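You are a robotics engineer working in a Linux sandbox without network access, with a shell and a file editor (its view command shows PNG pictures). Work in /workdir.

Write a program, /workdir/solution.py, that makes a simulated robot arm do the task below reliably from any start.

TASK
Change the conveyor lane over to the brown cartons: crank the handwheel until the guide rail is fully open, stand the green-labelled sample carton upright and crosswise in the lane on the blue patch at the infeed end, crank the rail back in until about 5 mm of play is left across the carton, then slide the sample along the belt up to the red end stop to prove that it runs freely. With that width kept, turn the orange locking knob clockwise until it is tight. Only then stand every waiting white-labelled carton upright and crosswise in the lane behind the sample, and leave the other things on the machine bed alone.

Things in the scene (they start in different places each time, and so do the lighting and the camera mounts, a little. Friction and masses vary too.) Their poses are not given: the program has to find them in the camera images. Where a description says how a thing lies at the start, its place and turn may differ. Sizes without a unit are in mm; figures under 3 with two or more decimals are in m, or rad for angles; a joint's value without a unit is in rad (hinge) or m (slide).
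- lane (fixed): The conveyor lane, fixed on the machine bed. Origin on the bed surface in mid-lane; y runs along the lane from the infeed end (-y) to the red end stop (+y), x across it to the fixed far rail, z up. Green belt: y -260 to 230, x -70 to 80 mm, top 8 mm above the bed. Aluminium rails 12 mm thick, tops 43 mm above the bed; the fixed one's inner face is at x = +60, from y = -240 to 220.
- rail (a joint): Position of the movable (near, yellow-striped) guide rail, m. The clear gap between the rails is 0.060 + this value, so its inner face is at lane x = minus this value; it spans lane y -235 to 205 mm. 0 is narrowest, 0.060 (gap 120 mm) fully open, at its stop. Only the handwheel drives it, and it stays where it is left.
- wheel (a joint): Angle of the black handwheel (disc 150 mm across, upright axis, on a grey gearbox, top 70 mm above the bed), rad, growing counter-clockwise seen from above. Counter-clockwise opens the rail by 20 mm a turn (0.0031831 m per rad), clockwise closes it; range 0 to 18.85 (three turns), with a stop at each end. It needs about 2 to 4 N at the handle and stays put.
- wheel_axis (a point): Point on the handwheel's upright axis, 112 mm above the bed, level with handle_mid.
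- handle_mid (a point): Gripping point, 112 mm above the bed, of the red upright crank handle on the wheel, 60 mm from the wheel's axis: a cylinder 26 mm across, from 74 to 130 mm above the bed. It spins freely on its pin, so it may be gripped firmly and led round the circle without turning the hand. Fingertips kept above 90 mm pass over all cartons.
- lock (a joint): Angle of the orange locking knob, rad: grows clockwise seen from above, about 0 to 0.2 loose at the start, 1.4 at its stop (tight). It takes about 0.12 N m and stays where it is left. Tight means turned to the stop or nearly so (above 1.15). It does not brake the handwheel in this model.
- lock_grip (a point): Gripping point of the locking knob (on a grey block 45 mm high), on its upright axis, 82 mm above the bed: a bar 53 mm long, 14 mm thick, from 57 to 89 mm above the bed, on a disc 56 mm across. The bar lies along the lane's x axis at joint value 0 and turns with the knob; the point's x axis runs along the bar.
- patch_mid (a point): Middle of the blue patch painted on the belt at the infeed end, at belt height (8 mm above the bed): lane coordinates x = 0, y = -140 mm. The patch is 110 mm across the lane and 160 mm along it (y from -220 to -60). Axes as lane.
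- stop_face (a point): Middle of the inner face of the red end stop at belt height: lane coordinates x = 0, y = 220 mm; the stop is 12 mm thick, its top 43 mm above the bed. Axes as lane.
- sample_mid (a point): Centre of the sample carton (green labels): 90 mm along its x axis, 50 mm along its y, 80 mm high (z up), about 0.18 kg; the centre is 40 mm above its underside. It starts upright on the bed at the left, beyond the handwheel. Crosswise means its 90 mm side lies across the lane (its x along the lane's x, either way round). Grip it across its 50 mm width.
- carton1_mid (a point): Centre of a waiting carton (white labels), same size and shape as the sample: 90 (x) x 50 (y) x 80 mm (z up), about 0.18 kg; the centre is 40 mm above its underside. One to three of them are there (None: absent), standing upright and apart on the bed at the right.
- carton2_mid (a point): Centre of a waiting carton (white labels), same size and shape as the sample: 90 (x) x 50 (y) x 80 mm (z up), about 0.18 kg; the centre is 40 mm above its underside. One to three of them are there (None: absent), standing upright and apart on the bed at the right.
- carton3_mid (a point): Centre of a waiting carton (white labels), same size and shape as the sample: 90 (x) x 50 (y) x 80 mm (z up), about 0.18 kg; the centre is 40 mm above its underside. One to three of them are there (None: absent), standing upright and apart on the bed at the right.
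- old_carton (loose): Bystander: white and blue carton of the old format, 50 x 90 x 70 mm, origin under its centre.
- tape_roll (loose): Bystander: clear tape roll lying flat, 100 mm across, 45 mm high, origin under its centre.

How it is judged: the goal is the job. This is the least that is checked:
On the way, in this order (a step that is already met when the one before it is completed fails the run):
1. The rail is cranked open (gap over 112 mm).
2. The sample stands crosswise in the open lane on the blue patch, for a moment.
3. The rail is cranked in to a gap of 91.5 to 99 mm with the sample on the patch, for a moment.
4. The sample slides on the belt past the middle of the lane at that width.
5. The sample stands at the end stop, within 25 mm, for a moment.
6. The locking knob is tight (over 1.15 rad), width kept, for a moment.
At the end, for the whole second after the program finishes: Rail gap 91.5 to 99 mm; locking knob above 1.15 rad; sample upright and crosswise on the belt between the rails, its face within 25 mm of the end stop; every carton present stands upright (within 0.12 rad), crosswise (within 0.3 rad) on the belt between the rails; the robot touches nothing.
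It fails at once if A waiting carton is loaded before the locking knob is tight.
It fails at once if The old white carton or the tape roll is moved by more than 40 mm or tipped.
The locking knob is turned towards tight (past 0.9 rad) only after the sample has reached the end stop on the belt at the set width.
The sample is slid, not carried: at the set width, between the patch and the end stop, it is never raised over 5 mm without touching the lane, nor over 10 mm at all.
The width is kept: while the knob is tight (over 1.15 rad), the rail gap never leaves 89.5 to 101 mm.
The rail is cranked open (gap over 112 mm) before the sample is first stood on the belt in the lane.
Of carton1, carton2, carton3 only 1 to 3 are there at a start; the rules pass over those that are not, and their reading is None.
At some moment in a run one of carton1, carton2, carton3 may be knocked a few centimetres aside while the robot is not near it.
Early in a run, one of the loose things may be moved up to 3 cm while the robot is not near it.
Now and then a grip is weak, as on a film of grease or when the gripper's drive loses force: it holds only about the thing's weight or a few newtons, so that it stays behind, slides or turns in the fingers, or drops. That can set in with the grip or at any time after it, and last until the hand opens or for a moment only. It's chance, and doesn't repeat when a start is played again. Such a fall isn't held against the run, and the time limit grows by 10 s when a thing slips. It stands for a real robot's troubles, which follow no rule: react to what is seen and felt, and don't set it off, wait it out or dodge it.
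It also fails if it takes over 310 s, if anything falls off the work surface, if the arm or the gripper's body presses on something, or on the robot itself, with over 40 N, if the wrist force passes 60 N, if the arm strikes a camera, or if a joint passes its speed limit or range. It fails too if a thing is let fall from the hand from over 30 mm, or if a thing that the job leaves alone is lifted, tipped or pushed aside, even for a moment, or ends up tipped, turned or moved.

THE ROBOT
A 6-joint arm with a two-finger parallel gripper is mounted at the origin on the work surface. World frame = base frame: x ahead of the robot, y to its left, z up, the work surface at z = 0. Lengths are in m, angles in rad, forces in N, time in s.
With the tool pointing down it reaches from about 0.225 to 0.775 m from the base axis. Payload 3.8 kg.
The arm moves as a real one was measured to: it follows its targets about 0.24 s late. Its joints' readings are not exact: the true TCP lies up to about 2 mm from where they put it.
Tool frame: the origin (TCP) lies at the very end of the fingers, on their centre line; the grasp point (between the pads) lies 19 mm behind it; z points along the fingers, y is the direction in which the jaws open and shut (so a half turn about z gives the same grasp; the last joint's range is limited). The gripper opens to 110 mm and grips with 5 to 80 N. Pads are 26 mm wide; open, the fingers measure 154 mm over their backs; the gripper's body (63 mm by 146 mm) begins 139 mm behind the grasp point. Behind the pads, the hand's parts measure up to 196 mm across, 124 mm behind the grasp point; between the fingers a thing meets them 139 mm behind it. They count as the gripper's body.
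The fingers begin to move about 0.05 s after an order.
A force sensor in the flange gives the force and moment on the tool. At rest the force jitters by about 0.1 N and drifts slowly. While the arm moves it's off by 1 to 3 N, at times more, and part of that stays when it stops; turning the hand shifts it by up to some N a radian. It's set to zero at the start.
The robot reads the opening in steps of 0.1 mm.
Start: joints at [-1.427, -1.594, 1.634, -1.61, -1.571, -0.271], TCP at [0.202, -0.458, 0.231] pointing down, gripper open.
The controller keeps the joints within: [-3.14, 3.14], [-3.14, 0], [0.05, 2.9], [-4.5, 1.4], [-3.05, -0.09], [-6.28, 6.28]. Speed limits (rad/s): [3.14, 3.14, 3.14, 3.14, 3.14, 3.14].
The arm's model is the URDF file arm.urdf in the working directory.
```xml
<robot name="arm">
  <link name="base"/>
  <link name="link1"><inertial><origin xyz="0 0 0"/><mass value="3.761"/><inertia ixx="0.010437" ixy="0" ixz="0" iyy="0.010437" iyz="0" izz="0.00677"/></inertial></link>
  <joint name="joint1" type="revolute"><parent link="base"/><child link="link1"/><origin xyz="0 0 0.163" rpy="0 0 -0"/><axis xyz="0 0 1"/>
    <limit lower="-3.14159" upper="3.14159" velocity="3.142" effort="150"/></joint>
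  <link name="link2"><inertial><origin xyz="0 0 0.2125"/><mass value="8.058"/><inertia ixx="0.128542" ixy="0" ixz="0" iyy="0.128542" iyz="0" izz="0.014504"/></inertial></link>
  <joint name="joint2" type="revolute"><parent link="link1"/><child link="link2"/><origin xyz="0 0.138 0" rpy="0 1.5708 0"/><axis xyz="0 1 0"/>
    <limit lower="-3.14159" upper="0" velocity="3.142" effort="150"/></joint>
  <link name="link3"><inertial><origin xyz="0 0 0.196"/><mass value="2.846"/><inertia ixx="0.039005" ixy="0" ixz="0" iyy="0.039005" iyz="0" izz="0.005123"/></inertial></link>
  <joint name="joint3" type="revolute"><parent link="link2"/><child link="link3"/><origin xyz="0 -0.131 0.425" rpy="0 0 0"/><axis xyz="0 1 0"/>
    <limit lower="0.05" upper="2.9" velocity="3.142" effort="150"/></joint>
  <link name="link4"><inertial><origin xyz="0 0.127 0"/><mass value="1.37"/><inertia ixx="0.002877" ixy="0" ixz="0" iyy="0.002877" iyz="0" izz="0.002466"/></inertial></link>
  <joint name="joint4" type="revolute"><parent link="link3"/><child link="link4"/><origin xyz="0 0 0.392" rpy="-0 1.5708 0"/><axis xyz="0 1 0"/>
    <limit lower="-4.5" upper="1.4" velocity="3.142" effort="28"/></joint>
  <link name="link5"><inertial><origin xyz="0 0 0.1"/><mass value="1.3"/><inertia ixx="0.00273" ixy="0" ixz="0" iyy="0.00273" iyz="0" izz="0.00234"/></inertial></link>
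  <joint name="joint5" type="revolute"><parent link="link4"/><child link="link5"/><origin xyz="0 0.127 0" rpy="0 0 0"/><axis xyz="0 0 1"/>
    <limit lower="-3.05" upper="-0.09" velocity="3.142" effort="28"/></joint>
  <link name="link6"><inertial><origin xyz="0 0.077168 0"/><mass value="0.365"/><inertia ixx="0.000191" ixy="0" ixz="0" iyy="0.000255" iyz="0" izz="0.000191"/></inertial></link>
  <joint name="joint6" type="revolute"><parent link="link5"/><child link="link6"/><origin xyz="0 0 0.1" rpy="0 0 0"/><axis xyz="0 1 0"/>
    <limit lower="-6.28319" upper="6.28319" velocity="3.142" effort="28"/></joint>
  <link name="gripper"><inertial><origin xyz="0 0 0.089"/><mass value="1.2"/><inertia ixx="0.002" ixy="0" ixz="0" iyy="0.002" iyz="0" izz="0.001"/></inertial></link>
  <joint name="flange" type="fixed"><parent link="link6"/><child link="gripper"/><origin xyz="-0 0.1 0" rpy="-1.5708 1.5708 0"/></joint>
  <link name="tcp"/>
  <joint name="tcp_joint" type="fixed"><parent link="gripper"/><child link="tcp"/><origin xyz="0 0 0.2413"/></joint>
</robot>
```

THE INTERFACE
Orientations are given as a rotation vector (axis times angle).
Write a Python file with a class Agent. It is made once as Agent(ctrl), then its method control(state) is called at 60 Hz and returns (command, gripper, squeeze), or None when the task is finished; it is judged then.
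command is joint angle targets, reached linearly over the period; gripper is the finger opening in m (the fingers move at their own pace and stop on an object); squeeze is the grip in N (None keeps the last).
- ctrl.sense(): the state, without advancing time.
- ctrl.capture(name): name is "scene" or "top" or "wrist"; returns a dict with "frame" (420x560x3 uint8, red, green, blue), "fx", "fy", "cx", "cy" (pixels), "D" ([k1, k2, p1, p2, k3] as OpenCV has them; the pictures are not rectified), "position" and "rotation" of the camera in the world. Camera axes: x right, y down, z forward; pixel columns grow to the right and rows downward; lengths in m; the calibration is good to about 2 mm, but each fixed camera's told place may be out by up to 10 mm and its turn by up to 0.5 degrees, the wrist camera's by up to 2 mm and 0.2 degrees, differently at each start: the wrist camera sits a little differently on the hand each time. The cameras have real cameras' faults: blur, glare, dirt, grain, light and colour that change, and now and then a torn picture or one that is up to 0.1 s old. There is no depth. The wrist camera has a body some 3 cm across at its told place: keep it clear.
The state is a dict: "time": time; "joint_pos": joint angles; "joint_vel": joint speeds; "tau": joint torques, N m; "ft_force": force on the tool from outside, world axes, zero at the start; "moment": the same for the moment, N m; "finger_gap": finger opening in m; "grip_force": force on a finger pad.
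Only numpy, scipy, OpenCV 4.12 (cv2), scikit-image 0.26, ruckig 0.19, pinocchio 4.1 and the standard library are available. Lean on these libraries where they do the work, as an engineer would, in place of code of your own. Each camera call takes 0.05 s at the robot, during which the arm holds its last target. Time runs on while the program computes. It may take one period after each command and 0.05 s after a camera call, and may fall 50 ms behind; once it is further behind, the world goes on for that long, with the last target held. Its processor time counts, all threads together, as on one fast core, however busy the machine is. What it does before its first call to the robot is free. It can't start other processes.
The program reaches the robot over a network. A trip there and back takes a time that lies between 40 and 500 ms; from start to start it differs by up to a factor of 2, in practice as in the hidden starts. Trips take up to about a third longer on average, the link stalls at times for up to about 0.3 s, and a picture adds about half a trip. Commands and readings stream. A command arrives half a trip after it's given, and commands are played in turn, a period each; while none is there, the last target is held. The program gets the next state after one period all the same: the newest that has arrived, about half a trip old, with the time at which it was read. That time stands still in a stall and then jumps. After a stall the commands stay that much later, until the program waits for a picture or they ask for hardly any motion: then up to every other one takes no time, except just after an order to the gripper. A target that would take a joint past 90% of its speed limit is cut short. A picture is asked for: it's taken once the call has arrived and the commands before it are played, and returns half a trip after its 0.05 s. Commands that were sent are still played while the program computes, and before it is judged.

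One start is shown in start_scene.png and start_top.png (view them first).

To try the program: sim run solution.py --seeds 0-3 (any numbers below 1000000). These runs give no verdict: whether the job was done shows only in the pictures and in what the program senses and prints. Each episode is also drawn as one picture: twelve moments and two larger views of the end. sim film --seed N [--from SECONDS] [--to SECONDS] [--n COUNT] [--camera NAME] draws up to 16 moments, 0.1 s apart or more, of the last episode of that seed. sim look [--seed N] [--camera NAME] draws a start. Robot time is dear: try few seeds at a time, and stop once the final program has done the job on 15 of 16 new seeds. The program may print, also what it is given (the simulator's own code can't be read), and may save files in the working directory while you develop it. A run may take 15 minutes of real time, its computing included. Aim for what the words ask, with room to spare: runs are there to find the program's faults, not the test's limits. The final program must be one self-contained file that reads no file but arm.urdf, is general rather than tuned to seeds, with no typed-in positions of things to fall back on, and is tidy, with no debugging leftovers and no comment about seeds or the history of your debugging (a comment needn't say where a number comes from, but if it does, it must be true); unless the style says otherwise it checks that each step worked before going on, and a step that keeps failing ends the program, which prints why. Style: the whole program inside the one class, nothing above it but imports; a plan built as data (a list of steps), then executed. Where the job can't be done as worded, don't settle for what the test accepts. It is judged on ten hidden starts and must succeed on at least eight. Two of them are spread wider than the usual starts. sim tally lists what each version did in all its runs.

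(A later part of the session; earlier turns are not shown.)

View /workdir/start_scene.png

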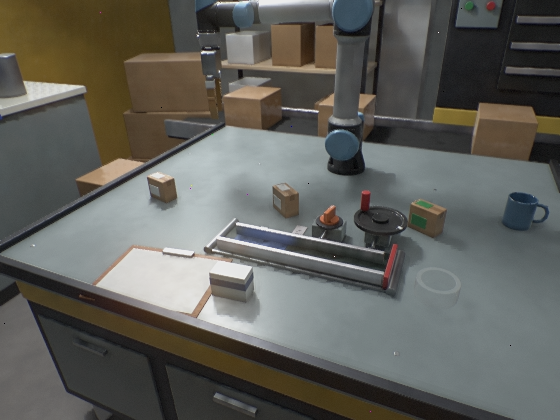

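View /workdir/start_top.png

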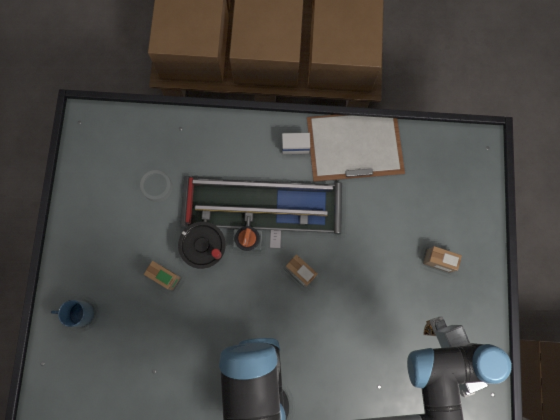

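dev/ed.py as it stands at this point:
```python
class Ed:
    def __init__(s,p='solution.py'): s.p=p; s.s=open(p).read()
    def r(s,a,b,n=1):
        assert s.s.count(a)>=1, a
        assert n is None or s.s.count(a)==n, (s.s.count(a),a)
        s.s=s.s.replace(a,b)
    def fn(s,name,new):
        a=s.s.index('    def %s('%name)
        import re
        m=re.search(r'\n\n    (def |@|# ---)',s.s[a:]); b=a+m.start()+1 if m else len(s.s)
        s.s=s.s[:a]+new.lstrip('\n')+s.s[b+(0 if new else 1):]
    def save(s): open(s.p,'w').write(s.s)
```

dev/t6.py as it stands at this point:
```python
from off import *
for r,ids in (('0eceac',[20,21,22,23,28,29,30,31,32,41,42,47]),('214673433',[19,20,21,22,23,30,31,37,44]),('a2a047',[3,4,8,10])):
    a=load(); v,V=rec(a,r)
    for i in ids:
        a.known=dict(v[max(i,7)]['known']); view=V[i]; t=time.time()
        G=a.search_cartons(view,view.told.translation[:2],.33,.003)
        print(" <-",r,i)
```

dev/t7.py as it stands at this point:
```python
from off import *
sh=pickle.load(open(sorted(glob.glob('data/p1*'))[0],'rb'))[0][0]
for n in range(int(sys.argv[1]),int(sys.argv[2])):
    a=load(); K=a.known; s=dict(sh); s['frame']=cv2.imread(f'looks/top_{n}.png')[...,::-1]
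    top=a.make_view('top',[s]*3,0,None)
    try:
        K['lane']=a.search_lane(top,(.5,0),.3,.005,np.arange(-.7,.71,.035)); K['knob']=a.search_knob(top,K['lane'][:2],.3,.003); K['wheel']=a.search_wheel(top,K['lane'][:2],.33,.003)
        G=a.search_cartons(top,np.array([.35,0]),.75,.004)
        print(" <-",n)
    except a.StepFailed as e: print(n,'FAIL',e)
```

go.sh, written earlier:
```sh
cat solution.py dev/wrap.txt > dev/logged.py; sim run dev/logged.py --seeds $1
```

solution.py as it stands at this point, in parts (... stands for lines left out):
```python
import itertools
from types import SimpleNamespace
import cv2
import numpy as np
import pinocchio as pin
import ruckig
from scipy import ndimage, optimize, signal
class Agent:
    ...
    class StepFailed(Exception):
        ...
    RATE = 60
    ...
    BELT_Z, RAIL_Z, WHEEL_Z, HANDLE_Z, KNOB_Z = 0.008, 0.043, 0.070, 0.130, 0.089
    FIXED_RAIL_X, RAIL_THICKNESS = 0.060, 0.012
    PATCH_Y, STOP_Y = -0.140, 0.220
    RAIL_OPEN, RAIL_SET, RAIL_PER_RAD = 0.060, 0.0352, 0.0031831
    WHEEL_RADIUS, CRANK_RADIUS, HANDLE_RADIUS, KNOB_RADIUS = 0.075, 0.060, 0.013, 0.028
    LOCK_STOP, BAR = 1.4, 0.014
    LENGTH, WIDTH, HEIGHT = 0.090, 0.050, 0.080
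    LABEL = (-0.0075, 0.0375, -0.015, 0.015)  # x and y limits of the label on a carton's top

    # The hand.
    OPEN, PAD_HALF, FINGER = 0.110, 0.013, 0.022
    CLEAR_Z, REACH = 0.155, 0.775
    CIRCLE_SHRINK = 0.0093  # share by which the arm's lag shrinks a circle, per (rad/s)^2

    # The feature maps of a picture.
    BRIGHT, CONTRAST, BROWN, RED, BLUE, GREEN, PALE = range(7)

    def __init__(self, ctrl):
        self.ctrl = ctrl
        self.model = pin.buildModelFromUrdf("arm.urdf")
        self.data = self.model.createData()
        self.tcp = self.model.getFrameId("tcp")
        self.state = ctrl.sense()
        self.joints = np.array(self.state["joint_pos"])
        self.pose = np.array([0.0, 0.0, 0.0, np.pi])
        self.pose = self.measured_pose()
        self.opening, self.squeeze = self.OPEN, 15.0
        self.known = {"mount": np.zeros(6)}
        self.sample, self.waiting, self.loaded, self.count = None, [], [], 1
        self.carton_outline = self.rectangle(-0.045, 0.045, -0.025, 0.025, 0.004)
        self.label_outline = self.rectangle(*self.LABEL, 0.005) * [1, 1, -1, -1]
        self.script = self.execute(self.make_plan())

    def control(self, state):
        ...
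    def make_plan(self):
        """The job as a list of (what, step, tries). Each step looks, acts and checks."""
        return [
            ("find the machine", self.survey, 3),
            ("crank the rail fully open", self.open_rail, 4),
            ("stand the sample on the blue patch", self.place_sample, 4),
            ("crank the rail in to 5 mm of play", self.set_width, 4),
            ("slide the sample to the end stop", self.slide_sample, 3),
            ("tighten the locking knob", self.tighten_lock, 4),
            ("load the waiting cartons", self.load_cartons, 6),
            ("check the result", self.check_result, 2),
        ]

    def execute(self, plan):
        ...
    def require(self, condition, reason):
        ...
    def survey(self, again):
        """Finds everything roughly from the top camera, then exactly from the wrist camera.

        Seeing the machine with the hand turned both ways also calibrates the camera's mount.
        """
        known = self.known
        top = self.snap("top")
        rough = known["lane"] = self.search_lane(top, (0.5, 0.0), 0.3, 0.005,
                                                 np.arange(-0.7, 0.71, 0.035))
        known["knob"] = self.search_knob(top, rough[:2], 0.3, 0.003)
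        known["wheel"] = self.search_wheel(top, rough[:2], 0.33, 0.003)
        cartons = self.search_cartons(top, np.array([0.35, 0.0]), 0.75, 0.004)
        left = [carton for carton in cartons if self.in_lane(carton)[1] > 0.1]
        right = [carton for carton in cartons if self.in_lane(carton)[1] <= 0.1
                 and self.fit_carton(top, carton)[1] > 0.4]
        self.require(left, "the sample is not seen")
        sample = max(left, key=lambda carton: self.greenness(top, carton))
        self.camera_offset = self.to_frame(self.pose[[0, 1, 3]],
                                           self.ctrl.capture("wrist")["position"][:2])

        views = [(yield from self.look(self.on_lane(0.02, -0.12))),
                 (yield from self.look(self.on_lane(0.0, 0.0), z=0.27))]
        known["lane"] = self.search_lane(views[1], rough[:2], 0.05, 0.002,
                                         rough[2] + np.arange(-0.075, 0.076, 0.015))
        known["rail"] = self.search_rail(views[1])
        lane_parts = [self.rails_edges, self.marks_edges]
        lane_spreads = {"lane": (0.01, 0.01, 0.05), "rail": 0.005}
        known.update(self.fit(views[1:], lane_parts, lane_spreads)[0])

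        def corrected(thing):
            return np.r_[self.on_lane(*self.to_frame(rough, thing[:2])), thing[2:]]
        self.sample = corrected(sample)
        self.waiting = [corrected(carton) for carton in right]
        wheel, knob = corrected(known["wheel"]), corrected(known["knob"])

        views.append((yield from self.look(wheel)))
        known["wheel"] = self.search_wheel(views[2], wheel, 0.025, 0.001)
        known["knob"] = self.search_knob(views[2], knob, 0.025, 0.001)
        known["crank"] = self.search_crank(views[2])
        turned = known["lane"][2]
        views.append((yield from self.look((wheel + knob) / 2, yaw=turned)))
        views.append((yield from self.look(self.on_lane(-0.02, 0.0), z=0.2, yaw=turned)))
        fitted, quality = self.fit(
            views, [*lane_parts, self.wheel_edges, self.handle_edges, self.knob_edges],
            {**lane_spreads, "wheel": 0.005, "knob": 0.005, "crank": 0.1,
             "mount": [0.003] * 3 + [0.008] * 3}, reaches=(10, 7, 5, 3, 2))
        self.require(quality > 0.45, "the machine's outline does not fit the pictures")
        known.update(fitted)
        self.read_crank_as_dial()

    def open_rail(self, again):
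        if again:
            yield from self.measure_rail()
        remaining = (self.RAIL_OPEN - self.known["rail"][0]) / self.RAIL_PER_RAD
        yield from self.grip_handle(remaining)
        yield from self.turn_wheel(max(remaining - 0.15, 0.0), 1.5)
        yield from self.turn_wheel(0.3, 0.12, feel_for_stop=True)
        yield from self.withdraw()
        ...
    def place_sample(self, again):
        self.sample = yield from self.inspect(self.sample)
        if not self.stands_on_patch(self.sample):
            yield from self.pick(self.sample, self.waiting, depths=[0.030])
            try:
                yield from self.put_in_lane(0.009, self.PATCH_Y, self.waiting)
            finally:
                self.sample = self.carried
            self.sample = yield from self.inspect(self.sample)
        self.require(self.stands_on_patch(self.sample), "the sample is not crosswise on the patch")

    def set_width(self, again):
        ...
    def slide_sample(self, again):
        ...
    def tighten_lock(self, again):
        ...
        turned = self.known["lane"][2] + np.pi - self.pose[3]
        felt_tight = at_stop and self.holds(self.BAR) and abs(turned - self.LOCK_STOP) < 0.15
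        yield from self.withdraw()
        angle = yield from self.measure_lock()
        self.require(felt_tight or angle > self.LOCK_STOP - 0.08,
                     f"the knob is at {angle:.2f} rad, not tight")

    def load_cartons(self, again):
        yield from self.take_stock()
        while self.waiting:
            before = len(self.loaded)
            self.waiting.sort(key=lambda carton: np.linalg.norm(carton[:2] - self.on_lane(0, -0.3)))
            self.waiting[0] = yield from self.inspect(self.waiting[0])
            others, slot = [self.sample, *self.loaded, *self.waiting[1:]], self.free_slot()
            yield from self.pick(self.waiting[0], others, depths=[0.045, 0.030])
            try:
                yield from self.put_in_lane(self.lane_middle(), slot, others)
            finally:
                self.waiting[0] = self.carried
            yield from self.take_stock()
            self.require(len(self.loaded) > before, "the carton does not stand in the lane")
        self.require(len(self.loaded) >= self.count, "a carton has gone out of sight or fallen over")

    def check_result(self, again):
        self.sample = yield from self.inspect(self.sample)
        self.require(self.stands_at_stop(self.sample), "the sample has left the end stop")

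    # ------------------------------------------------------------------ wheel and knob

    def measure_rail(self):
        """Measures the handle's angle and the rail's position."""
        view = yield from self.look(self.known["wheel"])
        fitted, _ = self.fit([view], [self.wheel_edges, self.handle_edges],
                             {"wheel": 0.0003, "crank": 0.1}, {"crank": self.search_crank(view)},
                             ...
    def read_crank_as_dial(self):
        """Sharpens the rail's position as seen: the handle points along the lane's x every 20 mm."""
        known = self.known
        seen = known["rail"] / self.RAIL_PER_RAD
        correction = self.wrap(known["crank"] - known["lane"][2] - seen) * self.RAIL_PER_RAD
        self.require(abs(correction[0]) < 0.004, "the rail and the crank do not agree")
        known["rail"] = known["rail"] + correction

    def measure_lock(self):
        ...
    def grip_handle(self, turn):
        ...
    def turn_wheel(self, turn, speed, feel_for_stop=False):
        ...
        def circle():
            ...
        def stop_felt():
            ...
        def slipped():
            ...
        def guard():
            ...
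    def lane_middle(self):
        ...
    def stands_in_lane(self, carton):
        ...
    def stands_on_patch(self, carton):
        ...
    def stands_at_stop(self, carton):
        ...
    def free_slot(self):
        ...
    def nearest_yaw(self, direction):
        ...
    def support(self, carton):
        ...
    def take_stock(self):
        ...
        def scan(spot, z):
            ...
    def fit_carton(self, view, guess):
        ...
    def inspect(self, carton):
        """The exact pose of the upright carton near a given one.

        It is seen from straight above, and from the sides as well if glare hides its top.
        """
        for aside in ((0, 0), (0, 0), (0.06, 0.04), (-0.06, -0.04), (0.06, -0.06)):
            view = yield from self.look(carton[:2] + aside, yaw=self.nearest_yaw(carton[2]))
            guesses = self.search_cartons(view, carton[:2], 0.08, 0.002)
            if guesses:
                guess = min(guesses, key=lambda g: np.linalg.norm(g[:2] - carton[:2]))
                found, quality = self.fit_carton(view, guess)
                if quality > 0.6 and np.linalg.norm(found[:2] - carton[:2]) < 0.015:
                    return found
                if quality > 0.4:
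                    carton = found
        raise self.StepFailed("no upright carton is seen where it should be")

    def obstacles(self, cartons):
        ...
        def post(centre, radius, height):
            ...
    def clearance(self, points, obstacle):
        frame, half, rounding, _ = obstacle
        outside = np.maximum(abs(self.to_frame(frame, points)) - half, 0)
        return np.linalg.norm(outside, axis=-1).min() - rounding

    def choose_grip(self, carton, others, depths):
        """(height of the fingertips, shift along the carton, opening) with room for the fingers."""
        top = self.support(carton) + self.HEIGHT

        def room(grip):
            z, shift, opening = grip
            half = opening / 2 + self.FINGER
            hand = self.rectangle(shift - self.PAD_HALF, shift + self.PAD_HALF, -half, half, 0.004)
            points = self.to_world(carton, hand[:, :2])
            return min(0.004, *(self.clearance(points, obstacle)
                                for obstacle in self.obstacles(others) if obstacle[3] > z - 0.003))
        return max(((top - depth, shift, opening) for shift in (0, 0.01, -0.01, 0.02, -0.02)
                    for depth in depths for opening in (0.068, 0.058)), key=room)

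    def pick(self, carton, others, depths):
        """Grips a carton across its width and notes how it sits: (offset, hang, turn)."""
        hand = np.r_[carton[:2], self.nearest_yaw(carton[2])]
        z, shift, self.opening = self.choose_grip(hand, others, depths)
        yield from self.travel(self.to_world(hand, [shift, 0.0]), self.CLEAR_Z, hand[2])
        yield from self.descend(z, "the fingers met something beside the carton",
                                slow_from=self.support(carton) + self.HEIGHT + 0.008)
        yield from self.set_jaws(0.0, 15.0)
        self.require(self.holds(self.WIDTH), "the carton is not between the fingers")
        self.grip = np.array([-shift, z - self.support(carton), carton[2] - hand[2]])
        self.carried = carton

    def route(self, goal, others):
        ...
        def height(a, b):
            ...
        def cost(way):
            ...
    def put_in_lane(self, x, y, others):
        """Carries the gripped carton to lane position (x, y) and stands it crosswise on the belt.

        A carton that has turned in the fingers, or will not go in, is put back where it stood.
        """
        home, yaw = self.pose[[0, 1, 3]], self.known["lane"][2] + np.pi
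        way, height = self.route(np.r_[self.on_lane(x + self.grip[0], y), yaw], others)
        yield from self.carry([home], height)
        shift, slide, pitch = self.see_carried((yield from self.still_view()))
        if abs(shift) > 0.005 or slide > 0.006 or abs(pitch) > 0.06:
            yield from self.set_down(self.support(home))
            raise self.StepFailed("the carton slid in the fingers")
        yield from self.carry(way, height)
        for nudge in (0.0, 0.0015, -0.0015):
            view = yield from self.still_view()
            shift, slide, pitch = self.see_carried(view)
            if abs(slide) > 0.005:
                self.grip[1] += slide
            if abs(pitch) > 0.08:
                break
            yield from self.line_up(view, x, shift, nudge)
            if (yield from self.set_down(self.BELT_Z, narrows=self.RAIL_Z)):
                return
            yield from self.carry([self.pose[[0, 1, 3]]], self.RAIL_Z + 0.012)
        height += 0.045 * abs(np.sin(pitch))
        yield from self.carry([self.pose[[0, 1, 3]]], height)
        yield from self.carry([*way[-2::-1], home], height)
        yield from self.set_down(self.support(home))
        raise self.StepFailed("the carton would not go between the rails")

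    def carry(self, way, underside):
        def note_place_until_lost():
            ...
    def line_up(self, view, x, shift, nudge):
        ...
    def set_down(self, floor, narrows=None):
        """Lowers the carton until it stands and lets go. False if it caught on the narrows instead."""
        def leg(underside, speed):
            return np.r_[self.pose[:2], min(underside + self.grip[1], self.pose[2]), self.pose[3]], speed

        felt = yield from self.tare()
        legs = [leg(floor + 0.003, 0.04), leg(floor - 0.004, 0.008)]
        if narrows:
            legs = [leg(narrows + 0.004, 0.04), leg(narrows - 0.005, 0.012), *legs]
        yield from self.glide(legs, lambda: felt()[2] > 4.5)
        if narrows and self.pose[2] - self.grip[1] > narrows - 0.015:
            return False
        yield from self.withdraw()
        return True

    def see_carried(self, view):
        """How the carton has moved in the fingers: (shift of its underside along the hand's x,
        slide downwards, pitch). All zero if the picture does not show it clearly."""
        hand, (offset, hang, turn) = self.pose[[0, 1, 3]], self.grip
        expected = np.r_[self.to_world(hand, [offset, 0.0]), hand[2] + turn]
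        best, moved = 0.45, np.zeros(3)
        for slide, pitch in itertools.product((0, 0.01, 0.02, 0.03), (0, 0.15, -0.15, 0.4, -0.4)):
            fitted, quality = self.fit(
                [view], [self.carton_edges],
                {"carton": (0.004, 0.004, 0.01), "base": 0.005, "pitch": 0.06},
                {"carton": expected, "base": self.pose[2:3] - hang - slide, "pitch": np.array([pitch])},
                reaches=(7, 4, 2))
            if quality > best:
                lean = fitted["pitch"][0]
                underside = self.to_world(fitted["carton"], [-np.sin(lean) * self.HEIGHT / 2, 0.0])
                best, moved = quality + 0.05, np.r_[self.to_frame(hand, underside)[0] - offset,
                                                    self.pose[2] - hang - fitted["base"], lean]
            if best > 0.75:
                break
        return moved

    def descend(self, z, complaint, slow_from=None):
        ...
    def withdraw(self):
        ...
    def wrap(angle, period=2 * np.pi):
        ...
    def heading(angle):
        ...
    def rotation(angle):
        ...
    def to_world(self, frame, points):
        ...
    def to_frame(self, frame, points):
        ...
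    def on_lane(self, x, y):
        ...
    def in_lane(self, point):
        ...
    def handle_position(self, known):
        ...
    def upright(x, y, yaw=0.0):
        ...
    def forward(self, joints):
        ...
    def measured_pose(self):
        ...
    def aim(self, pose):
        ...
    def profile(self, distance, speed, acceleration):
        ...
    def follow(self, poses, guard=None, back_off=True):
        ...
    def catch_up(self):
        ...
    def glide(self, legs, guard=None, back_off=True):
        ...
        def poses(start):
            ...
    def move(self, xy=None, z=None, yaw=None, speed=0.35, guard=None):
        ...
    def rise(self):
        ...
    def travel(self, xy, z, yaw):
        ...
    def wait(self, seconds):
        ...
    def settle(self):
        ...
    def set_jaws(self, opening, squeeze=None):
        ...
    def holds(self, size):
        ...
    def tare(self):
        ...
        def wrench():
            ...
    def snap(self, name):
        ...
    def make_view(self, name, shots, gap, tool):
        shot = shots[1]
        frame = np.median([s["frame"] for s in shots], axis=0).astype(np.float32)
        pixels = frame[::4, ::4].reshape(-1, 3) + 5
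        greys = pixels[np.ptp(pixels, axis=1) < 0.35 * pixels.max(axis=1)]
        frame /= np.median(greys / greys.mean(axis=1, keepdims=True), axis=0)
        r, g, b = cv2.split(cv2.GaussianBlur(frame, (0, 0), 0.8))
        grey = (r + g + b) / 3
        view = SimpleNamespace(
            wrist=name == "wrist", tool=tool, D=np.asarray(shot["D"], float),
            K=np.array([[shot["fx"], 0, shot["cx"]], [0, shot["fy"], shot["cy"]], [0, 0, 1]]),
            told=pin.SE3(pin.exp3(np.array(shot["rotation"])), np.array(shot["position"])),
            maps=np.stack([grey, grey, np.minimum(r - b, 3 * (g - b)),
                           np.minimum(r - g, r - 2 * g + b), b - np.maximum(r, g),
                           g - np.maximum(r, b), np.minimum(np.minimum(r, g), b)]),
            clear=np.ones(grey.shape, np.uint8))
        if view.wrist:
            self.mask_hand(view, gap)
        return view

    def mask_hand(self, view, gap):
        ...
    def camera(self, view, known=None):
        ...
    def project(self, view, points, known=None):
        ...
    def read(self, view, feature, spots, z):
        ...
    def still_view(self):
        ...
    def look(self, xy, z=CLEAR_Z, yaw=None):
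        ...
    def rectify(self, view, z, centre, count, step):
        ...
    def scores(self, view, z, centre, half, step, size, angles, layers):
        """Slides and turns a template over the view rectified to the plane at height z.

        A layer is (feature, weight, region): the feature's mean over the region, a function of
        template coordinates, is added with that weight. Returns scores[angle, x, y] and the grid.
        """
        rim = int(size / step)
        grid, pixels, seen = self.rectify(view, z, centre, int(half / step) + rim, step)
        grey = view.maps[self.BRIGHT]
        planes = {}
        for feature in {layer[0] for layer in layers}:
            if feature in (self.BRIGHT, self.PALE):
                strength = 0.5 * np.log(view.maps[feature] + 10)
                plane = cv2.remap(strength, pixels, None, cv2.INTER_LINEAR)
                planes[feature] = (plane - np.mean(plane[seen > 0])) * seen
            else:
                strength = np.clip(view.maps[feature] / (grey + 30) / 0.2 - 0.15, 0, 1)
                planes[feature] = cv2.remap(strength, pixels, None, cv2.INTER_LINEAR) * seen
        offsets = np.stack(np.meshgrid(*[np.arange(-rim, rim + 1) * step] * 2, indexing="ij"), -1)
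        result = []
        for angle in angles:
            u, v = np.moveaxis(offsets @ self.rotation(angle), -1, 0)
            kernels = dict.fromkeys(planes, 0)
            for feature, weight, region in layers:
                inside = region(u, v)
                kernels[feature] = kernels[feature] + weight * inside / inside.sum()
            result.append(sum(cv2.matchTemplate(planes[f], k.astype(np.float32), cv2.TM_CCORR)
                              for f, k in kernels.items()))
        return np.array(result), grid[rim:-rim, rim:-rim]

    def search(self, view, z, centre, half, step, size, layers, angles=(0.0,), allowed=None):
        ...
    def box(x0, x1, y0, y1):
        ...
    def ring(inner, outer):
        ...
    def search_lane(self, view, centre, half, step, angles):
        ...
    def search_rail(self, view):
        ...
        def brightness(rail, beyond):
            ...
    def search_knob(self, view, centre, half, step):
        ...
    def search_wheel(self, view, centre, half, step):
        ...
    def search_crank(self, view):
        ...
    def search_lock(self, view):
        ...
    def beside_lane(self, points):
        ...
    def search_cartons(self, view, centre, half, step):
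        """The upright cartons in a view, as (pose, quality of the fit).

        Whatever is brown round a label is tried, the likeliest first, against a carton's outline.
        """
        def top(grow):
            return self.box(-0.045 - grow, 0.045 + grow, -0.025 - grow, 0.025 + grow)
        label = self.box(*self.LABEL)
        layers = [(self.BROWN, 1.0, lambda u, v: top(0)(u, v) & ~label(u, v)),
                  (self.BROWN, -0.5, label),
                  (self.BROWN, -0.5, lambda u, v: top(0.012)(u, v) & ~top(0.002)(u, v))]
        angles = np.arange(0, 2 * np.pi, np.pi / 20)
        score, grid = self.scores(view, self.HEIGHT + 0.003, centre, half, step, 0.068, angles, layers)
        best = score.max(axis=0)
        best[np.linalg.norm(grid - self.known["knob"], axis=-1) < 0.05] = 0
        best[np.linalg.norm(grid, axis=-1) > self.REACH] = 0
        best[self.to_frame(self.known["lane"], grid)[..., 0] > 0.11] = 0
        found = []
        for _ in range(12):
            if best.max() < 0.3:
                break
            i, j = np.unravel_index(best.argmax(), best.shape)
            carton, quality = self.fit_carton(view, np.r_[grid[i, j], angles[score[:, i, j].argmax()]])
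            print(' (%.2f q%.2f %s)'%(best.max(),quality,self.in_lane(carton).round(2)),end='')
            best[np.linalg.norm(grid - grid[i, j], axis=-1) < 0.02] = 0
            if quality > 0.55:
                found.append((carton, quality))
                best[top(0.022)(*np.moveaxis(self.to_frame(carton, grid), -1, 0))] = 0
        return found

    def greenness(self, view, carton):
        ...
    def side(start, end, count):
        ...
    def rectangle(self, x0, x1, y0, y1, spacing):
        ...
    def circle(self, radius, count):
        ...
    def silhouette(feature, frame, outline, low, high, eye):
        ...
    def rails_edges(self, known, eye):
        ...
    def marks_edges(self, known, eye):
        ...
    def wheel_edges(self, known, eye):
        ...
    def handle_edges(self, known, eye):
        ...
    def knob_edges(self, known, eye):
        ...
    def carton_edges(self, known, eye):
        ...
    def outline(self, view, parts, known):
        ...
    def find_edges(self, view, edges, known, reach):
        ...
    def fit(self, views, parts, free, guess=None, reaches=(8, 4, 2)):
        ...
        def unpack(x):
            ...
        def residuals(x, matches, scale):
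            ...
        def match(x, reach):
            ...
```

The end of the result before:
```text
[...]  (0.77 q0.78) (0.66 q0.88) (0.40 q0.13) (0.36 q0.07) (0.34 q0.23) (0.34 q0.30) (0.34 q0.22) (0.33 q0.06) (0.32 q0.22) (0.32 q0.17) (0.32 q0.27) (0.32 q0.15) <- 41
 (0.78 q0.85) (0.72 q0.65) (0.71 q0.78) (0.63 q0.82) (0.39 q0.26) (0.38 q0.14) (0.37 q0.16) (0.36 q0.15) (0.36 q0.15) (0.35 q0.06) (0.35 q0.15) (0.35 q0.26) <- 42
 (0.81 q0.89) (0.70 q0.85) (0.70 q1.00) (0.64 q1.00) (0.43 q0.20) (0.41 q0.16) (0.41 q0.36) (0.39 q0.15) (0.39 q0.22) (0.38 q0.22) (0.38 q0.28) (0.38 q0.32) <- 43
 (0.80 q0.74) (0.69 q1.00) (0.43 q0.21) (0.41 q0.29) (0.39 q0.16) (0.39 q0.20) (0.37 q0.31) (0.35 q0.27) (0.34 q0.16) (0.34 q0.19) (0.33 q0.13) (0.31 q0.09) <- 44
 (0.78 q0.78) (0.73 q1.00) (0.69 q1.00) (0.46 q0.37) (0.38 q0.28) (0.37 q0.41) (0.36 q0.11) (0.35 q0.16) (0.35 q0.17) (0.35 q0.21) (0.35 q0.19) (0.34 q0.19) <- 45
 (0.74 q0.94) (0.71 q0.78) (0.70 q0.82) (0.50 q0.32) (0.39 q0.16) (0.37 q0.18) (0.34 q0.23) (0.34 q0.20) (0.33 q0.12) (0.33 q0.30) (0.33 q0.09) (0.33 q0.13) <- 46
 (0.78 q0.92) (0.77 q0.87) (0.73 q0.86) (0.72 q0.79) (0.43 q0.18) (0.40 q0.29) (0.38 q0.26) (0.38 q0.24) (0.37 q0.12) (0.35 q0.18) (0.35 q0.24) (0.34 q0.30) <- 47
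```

```bash
cd /workdir; cat > dev/e6.py <<'E'
from ed import *
e=Ed()
e.r('''                strength = np.clip(view.maps[feature] / (grey + 30) / 0.2 - 0.15, 0, 1)
                planes[feature] = cv2.remap(strength, pixels, None, cv2.INTER_LINEAR) * seen
''','''                tint = cv2.remap(view.maps[feature] / (grey + 30), pixels, None, cv2.INTER_LINEAR)
                tint = np.minimum(tint, 0.5) * seen
                nearby = np.maximum(ndimage.maximum_filter(tint, int(0.05 / step)), 0.18)
                planes[feature] = np.clip(1.7 * tint / nearby - 0.3, 0, 1)
''')
e.r('''        if view.wrist:
            self.mask_hand''','''        view.grain = np.median(abs(view.maps[:, 2::4, ::4] - view.maps[:, :-2:4, ::4]), axis=(1, 2))
        if view.wrist:
            self.mask_hand''')
e.r("(at > 4)","(at > 3 + 3 * view.grain[edges[:, 6].astype(int)])")
e.save()
E
python dev/e6.py; python dev/t6.py | sed 's/ \[[^]]*\]//g'; python dev/t7.py 0 48 | sed 's/ \[[^]]*\]//g' | cut -c1-80
```

```text
 (0.78 q0.92) (0.46 q0.98) (0.37 q0.19) (0.36 q0.09) (0.36 q0.08) (0.36 q0.20) (0.36 q0.06) (0.34 q0.14) (0.33 q0.10) (0.31 q0.28) (0.30 q0.00) <- 0eceac 20
 (0.77 q0.73) (0.72 q0.62) (0.60 q1.00) (0.42 q0.18) (0.32 q0.07) <- 0eceac 21
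 (0.78 q0.97) (0.63 q0.56) <- 0eceac 22
 (0.41 q0.65) (0.37 q0.00) (0.34 q0.09) (0.32 q0.05) (0.32 q0.07) (0.31 q0.03) <- 0eceac 23
 (0.60 q0.88) (0.48 q0.98) (0.39 q0.09) (0.37 q0.06) (0.36 q0.07) (0.35 q0.15) (0.34 q0.12) (0.32 q0.03) (0.31 q0.26) <- 0eceac 28
 (0.76 q0.72) (0.70 q0.60) <- 0eceac 29
 (0.94 q1.00) (0.66 q0.74) (0.39 q0.11) (0.35 q0.11) (0.31 q0.05) (0.31 q0.12) <- 0eceac 30
 (0.37 q0.89) (0.32 q0.15) <- 0eceac 31
 (0.76 q0.94) (0.63 q0.75) <- 0eceac 32
 (0.89 q1.00) (0.58 q0.90) (0.47 q0.98) (0.39 q0.07) (0.37 q0.15) (0.36 q0.06) (0.36 q0.20) (0.34 q0.15) (0.31 q0.22) (0.31 q0.29) (0.30 q0.07) (0.30 q0.00) <- 0eceac 41
 (0.75 q0.66) (0.31 q0.11) <- 0eceac 42
 (0.89 q0.78) (0.89 q1.00) (0.61 q0.89) (0.39 q0.05) (0.38 q0.16) (0.36 q0.19) (0.31 q0.23) (0.31 q0.30) (0.31 q0.08) <- 0eceac 47
 (0.74 q0.81) (0.39 q0.11) (0.38 q0.07) (0.37 q0.06) (0.32 q0.07) (0.31 q0.18) (0.30 q0.07) <- 214673433 19
 (0.75 q0.85) (0.63 q0.91) (0.41 q0.04) (0.40 q0.10) (0.40 q0.19) (0.34 q0.06) (0.32 q0.16) (0.32 q0.06) (0.31 q0.16) (0.30 q0.20) <- 214673433 20
 (0.83 q0.61) (0.82 q0.88) (0.72 q1.00) (0.38 q0.09) (0.37 q0.07) (0.31 q0.06) (0.31 q0.09) (0.31 q0.07) (0.31 q0.11) <- 214673433 21
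 (0.81 q1.00) (0.76 q0.92) (0.38 q0.18) (0.36 q0.03) (0.35 q0.04) <- 214673433 22
 (0.75 q0.91) (0.39 q0.07) (0.37 q0.15) (0.36 q0.21) (0.35 q0.13) (0.34 q0.03) (0.34 q0.23) (0.33 q0.09) (0.33 q0.13) (0.31 q0.07) <- 214673433 23
 (0.73 q0.77) (0.61 q1.00) (0.41 q0.11) (0.38 q0.08) (0.38 q0.18) (0.37 q0.13) (0.37 q0.07) (0.36 q0.21) (0.32 q0.07) (0.32 q0.41) (0.31 q0.06) (0.31 q0.19) <- 214673433 30
 (0.74 q0.86) (0.63 q0.94) (0.41 q0.05) (0.40 q0.10) (0.40 q0.18) (0.35 q0.09) (0.32 q0.15) (0.31 q0.16) (0.31 q0.03) (0.30 q0.21) <- 214673433 31
 (0.74 q0.78) (0.72 q0.99) (0.59 q1.00) (0.41 q0.10) (0.39 q0.07) (0.38 q0.12) (0.37 q0.14) (0.36 q0.21) (0.32 q0.10) (0.32 q0.07) (0.31 q0.19) (0.31 q0.06) <- 214673433 37
 (0.75 q0.97) (0.73 q0.74) (0.73 q1.00) (0.60 q1.00) (0.40 q0.10) (0.38 q0.08) (0.38 q0.13) (0.37 q0.13) (0.36 q0.21) (0.32 q0.19) (0.32 q0.08) (0.32 q0.07) <- 214673433 44
 (0.38 q0.07) (0.35 q0.20) (0.32 q0.08) <- a2a047 3
 (0.35 q0.15) (0.31 q0.11) <- a2a047 4
 (0.74 q0.86) <- a2a047 8
 (0.77 q0.95) <- a2a047 10
 (0.81 q0.87) (0.79 q1.00) (0.76 q1.00) (0.41 q0.28) (0.38 q0.16) (0.37 q0.20) (
 (0.81 q0.76) (0.80 q0.78) (0.78 q0.86) (0.77 q0.82) (0.39 q0.35) (0.37 q0.09) (
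 (0.80 q0.87) (0.79 q0.67) (0.79 q0.84) (0.78 q0.76) (0.40 q0.39) (0.39 q0.35) (
 (0.82 q0.70) (0.80 q0.83) (0.38 q0.12) (0.37 q0.11) (0.36 q0.05) (0.35 q0.18) (
 (0.82 q0.73) (0.80 q0.79) (0.76 q1.00) (0.41 q0.11) (0.40 q0.00) (0.40 q0.18) (
 (0.83 q0.82) (0.78 q0.88) (0.77 q0.91) (0.73 q0.96) (0.40 q0.18) (0.37 q0.34) (
 (0.81 q0.77) (0.73 q0.77) (0.73 q0.79) (0.69 q0.87) (0.45 q0.20) (0.36 q0.27) (
 (0.83 q1.00) (0.82 q0.88) (0.78 q0.80) (0.43 q0.40) (0.41 q0.31) (0.40 q0.00) (
 (0.83 q0.78) (0.79 q0.88) (0.79 q0.81) (0.76 q0.85) (0.45 q0.29) (0.37 q0.34) (
 (0.85 q0.91) (0.81 q0.79) (0.38 q0.37) (0.37 q0.16) (0.33 q0.24) (0.32 q0.46) (
 (0.82 q0.88) (0.82 q0.70) (0.74 q0.69) (0.41 q0.35) (0.38 q0.10) (0.36 q0.15) (
 (0.82 q0.82) (0.68 q0.90) (0.66 q0.68) (0.41 q0.29) (0.38 q0.13) (0.37 q0.18) (
 (0.83 q0.79) (0.80 q1.00) (0.40 q0.18) (0.36 q0.07) (0.35 q0.20) (0.35 q0.10) (
 (0.81 q0.92) (0.81 q0.65) (0.76 q0.90) (0.38 q0.19) (0.33 q0.33) (0.32 q0.11) <
 (0.87 q0.74) (0.84 q0.88) (0.82 q0.88) (0.40 q0.16) (0.39 q0.09) (0.35 q0.07) (
 (0.82 q0.88) (0.80 q0.70) (0.76 q0.88) (0.40 q0.37) (0.40 q0.11) (0.38 q0.19) (
 (0.84 q0.78) (0.84 q0.80) (0.82 q0.72) (0.78 q1.00) (0.45 q0.20) (0.38 q0.36) (
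 (0.86 q0.68) (0.82 q0.85) (0.77 q0.77) (0.75 q0.86) (0.44 q0.36) (0.39 q0.14) (
 (0.80 q1.00) (0.78 q0.90) (0.77 q0.76) (0.75 q1.00) (0.46 q0.47) (0.46 q0.27) (
 (0.80 q0.80) (0.77 q0.66) (0.70 q0.78) (0.39 q0.11) (0.37 q0.35) (0.35 q0.13) (
 (0.83 q0.83) (0.82 q0.71) (0.80 q0.70) (0.39 q0.27) (0.39 q0.26) (0.38 q0.13) (
 (0.81 q1.00) (0.80 q0.88) (0.76 q0.78) (0.73 q0.78) (0.40 q0.46) (0.39 q0.35) (
 (0.82 q0.98) (0.82 q0.85) (0.73 q0.77) (0.41 q0.28) (0.41 q0.30) (0.39 q0.27) (
 (0.81 q0.78) (0.72 q0.73) (0.40 q0.28) (0.38 q0.41) (0.38 q0.15) (0.36 q0.32) (
 (0.84 q0.70) (0.82 q0.87) (0.78 q0.74) (0.76 q0.91) (0.39 q0.16) (0.38 q0.26) (
 (0.75 q0.78) (0.75 q0.88) (0.74 q0.89) (0.44 q0.22) (0.38 q0.12) (0.35 q0.21) (
 (0.88 q0.67) (0.76 q0.82) (0.40 q0.08) (0.39 q0.14) (0.37 q0.08) (0.36 q0.08) (
 (0.86 q0.78) (0.84 q0.78) (0.80 q0.74) (0.79 q0.74) (0.40 q0.24) (0.39 q0.14) (
 (0.81 q0.94) (0.79 q0.77) (0.79 q1.00) (0.47 q0.20) (0.42 q0.35) (0.41 q0.46) (
 (0.81 q0.93) (0.79 q0.93) (0.75 q1.00) (0.74 q1.00) (0.40 q0.15) (0.40 q0.08) (
 (0.83 q0.88) (0.80 q0.85) (0.78 q0.88) (0.40 q0.17) (0.38 q0.01) (0.36 q0.09) (
 (0.81 q0.85) (0.80 q0.94) (0.77 q0.83) (0.41 q0.17) (0.34 q0.14) (0.33 q0.16) (
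 (0.87 q0.67) (0.86 q0.73) (0.79 q0.79) (0.44 q0.28) (0.41 q0.11) (0.33 q0.19) (
 (0.84 q0.83) (0.77 q0.85) (0.38 q0.11) (0.36 q0.08) (0.36 q0.16) (0.35 q0.05) (
 (0.77 q0.79) (0.75 q0.71) (0.39 q0.07) (0.37 q0.12) (0.37 q0.13) (0.34 q0.15) (
 (0.78 q0.82) (0.71 q0.88) (0.40 q0.08) (0.39 q0.17) (0.36 q0.20) (0.35 q0.07) (
 (0.82 q0.76) (0.82 q0.72) (0.80 q0.86) (0.78 q0.80) (0.41 q0.30) (0.40 q0.30) (
 (0.84 q0.88) (0.83 q0.91) (0.79 q1.00) (0.48 q0.27) (0.40 q0.28) (0.39 q0.11) (
 (0.79 q0.67) (0.78 q0.79) (0.73 q1.00) (0.39 q0.09) (0.39 q0.14) (0.36 q0.11) (
 (0.80 q0.74) (0.73 q0.94) (0.70 q0.78) (0.59 q0.92) (0.40 q0.26) (0.38 q0.14) (
 (0.81 q0.73) (0.79 q0.87) (0.79 q0.84) (0.79 q1.00) (0.40 q0.37) (0.38 q0.08) (
 (0.83 q0.78) (0.74 q0.88) (0.40 q0.15) (0.39 q0.07) (0.37 q0.06) (0.37 q0.13) (
 (0.85 q0.85) (0.84 q0.78) (0.81 q0.65) (0.76 q0.82) (0.40 q0.26) (0.39 q0.15) (
 (0.87 q0.89) (0.83 q0.85) (0.80 q1.00) (0.75 q1.00) (0.38 q0.19) (0.38 q0.15) (
 (0.83 q0.74) (0.80 q1.00) (0.40 q0.17) (0.37 q0.08) (0.34 q0.07) (0.33 q0.06) (
 (0.85 q1.00) (0.83 q0.78) (0.80 q1.00) (0.43 q0.33) (0.39 q0.28) (0.35 q0.10) (
 (0.80 q0.94) (0.79 q0.82) (0.79 q0.78) (0.48 q0.39) (0.40 q0.14) (0.37 q0.17) (
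 (0.83 q0.87) (0.80 q0.86) (0.80 q0.92) (0.80 q0.79) (0.43 q0.15) (0.40 q0.29) (
```

```bash
cd /workdir; cat > dev/e7.py <<'E'
from ed import *
e=Ed()
e.r('''            print(' (%.2f q%.2f %s)'%(best.max(),quality,self.in_lane(carton).round(2)),end='')\n''','')
e.r("best.max() < 0.3:","best.max() < 0.42:")
e.r('''        known = self.known
        top = self.snap("top")
''','''        if again:
            yield from self.travel(self.start[:2], *self.start[2:])
        known = self.known = {"mount": np.zeros(6)}
        top = self.snap("top")
''')
e.r('''        self.pose = self.measured_pose()
        self.opening,''','''        self.pose = self.start = self.measured_pose()
        self.opening,''')
e.r('''        self.known = {"mount": np.zeros(6)}
        self.sample,''','''        self.known = {}
        self.sample,''')
a=e.s.index("        left = [carton for"); b=e.s.index("        self.camera_offset =")
e.s=e.s[:a]+e.s[b:]
e.r('''        self.sample = corrected(sample)
        self.waiting = [corrected(carton) for carton in right]
''','''        green = [corrected(carton) for carton, _ in cartons if self.is_sample(top, carton)]
        self.waiting = [corrected(carton) for carton, _ in cartons if not self.is_sample(top, carton)]
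''')
e.r('''        known.update(fitted)
        self.read_crank_as_dial()
''','''        known.update(fitted)
        self.read_crank_as_dial()

        if not green:
            spot = self.on_lane(-0.13, 0.42)
            view = yield from self.look(spot, z=0.32)
            green = [carton for carton, _ in self.search_cartons(view, spot, 0.3, 0.003)
                     if self.is_sample(view, carton)]
        self.require(green, "the sample is not seen")
        self.sample = green[0]
''')
e.fn('greenness','''
    def is_sample(self, view, carton):
        """Whether a carton's top label is green."""
        spots = self.to_world(carton, np.mgrid[0:0.03:7j, -0.01:0.01:5j].reshape(2, -1).T)
        green, grey = (self.read(view, f, spots, self.HEIGHT) for f in (self.GREEN, self.BRIGHT))
        return np.mean(green > 0.08 * (grey + 30)) > 0.3
''')
e.fn('take_stock','''
    def take_stock(self, thorough):
        """Finds the white-labelled cartons again and sorts them by where they stand.

        Each is looked at from above unless it has been seen well already. A thorough search also
        covers the lane, and the bed at its right, for cartons that nothing is known of.
        """
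        sure, doubtful = [], self.waiting + (self.loaded if thorough else [])

        def scan(spot, z):
            view = yield from self.look(spot, z)
            for carton, quality in self.search_cartons(view, spot, 0.33, 0.003):
                if quality > 0.7 or np.linalg.norm(carton[:2] - spot) < 0.06:
                    sure.append((carton, quality))
                else:
                    doubtful.append(carton)

        def among(carton, others, distance):
            return any(np.linalg.norm(carton[:2] - other[:2]) < distance for other in others)

        if thorough:
            yield from scan(self.on_lane(0.0, -0.06), 0.28)
            yield from scan(self.on_lane(-0.17, -0.33), 0.32)
        visited = []
        for carton in doubtful:
            if not among(carton, [self.sample, *visited, *(c for c, _ in sure)], 0.045):
                visited.append(carton)
                yield from scan(carton[:2], 0.22)
        cartons = []
        sure.sort(key=lambda entry: -entry[1])
        for carton in [c for c, _ in sure] + ([] if thorough else self.loaded):
            if not among(carton, [self.sample, *cartons], 0.045):
                cartons.append(carton)
        self.loaded = [carton for carton in cartons if self.stands_in_lane(carton)]
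        self.waiting = [carton for carton in cartons if not self.stands_in_lane(carton)]
        self.count = min(max(self.count, len(cartons)), 3)
''')
e.fn('load_cartons','''
    def load_cartons(self, again):
        def awkwardness(carton):
            others = [other for other in self.waiting if other is not carton]
            return (-self.choose_grip(carton, others, self.CARTON_DEPTHS)[1],
                    np.linalg.norm(carton[:2] - self.on_lane(0.0, -0.3)))

        yield from self.take_stock(thorough=True)
        while self.waiting:
            before = len(self.loaded)
            self.waiting = sorted(self.waiting, key=awkwardness)
            self.waiting[0] = yield from self.inspect(self.waiting[0])
            others, slot = [self.sample, *self.loaded, *self.waiting[1:]], self.free_slot()
            yield from self.pick(self.waiting[0], others, self.CARTON_DEPTHS)
            try:
                yield from self.put_in_lane(self.lane_middle(), slot, others)
            finally:
                self.waiting[0] = self.carried
            yield from self.take_stock(thorough=len(self.waiting) == 1)
            self.require(len(self.loaded) > before, "the carton does not stand in the lane")
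        self.require(len(self.loaded) >= self.count, "a carton has gone out of sight or fallen over")
''')
e.r("self.waiting, depths=[0.030])","self.waiting, self.SAMPLE_DEPTHS)")
e.r("    CLEAR_Z, REACH = 0.155, 0.775\n","""    CLEAR_Z, REACH = 0.155, 0.775
    CARTON_DEPTHS = (0.045, 0.030)  # how far the fingertips reach down a carton
    SAMPLE_DEPTHS = (0.030,)  # keeps them above the clear tape roll, which may lie beside the sample
""")
e.r('''"""(height of the fingertips, shift along the carton, opening) with room for the fingers."""''','''"""A grip (fingertip height, shift along the carton, opening) and its room, up to 4 mm."""''')
e.r('''        return max(((top - depth, shift, opening) for shift in (0, 0.01, -0.01, 0.02, -0.02)
                    for depth in depths for opening in (0.068, 0.058)), key=room)
''','''        grip = max(((top - depth, shift, opening) for shift in (0, 0.01, -0.01, 0.02, -0.02)
                    for depth in depths for opening in (0.068, 0.058)), key=room)
        return grip, room(grip)
''')
e.r("z, shift, self.opening = self.choose_grip(hand, others, depths)","(z, shift, self.opening), _ = self.choose_grip(hand, others, depths)")
e.r('''        outside = np.maximum(abs(self.to_frame(frame, points)) - half, 0)
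        return np.linalg.norm(outside, axis=-1).min() - rounding
''','''        beyond = abs(self.to_frame(frame, points)) - half
        distances = np.linalg.norm(np.maximum(beyond, 0), axis=1) + np.minimum(beyond.max(axis=1), 0)
        return distances.min() - rounding
''')
e.r('''            guesses = self.search_cartons(view, carton[:2], 0.08, 0.002)
            if guesses:
                guess = min(guesses, key=lambda g: np.linalg.norm(g[:2] - carton[:2]))
                found, quality = self.fit_carton(view, guess)
                if quality > 0.6 and np.linalg.norm(found[:2] - carton[:2]) < 0.015:
                    return found
                if quality > 0.4:
                    carton = found
''','''            seen = [found for found, _ in self.search_cartons(view, carton[:2], 0.08, 0.002)]
            if seen:
                found = min(seen, key=lambda other: np.linalg.norm(other[:2] - carton[:2]))
                if np.linalg.norm(found[:2] - carton[:2]) < 0.02:
                    return found
                carton = found
''')
e.r("best, moved = 0.45, np.zeros(3)","best, moved = 0.68, np.zeros(3)")
e.r("if best > 0.75:","if best > 0.8:")
e.r("itertools.product((0, 0.01, 0.02, 0.03), (0, 0.15, -0.15, 0.4, -0.4))","itertools.product((0, 0.012, 0.025), (0, 0.15, -0.15, 0.4, -0.4))")
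e.r("slide > 0.006 or abs(pitch) > 0.06","slide > 0.009 or abs(pitch) > 0.06")
e.r("if abs(slide) > 0.005:","if abs(slide) > 0.006:")
e.r("leg(floor - 0.004, 0.008)","leg(floor - 0.008, 0.008)")
e.save()
E
python dev/e7.py; bash dev/go.sh 0,4,5,6
```

```text
seed 0: ran (131.77 s, 3.29 s of it while the program computed)
  peaks (forces smoothed over 0.04 s; joint_speed as a share of its limit): {'wrist_N': 14.73, 'joint_speed': 0.67}
  printed:
    id d8b7ee
    114 s: slide the sample to the end stop, try 1: no upright carton is seen where it should be
    122 s: slide the sample to the end stop, try 2: no upright carton is seen where it should be
    130 s: slide the sample to the end stop, try 3: no upright carton is seen where it should be
    Stopped: could not slide the sample to the end stop in 3 tries.
seed 4: ran (167.23 s, 3.58 s of it while the program computed)
  peaks (forces smoothed over 0.04 s; joint_speed as a share of its limit): {'wrist_N': 15.8, 'joint_speed': 0.72}
  printed:
    id 2aa2e6
    Changeover done, 2 carton(s) loaded behind the sample.
seed 5: ran (190.84 s, 4.61 s of it while the program computed)
  peaks (forces smoothed over 0.04 s; joint_speed as a share of its limit): {'wrist_N': 19.22, 'joint_speed': 0.72}
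  printed:
    id 0848da
    Changeover done, 3 carton(s) loaded behind the sample.
seed 6: ran (195.29 s, 6.47 s of it while the program computed)
  peaks (forces smoothed over 0.04 s; joint_speed as a share of its limit): {'wrist_N': 13.75, 'joint_speed': 0.71}
  printed:
    id 702b10
    Changeover done, 3 carton(s) loaded behind the sample.
seed 0 drawn, picture: /workdir/pics/film_16_0.png
seed 4 drawn, picture: /workdir/pics/film_16_4.png
seed 5 drawn, picture: /workdir/pics/film_16_5.png
seed 6 drawn, picture: /workdir/pics/film_16_6.png
4 run
```

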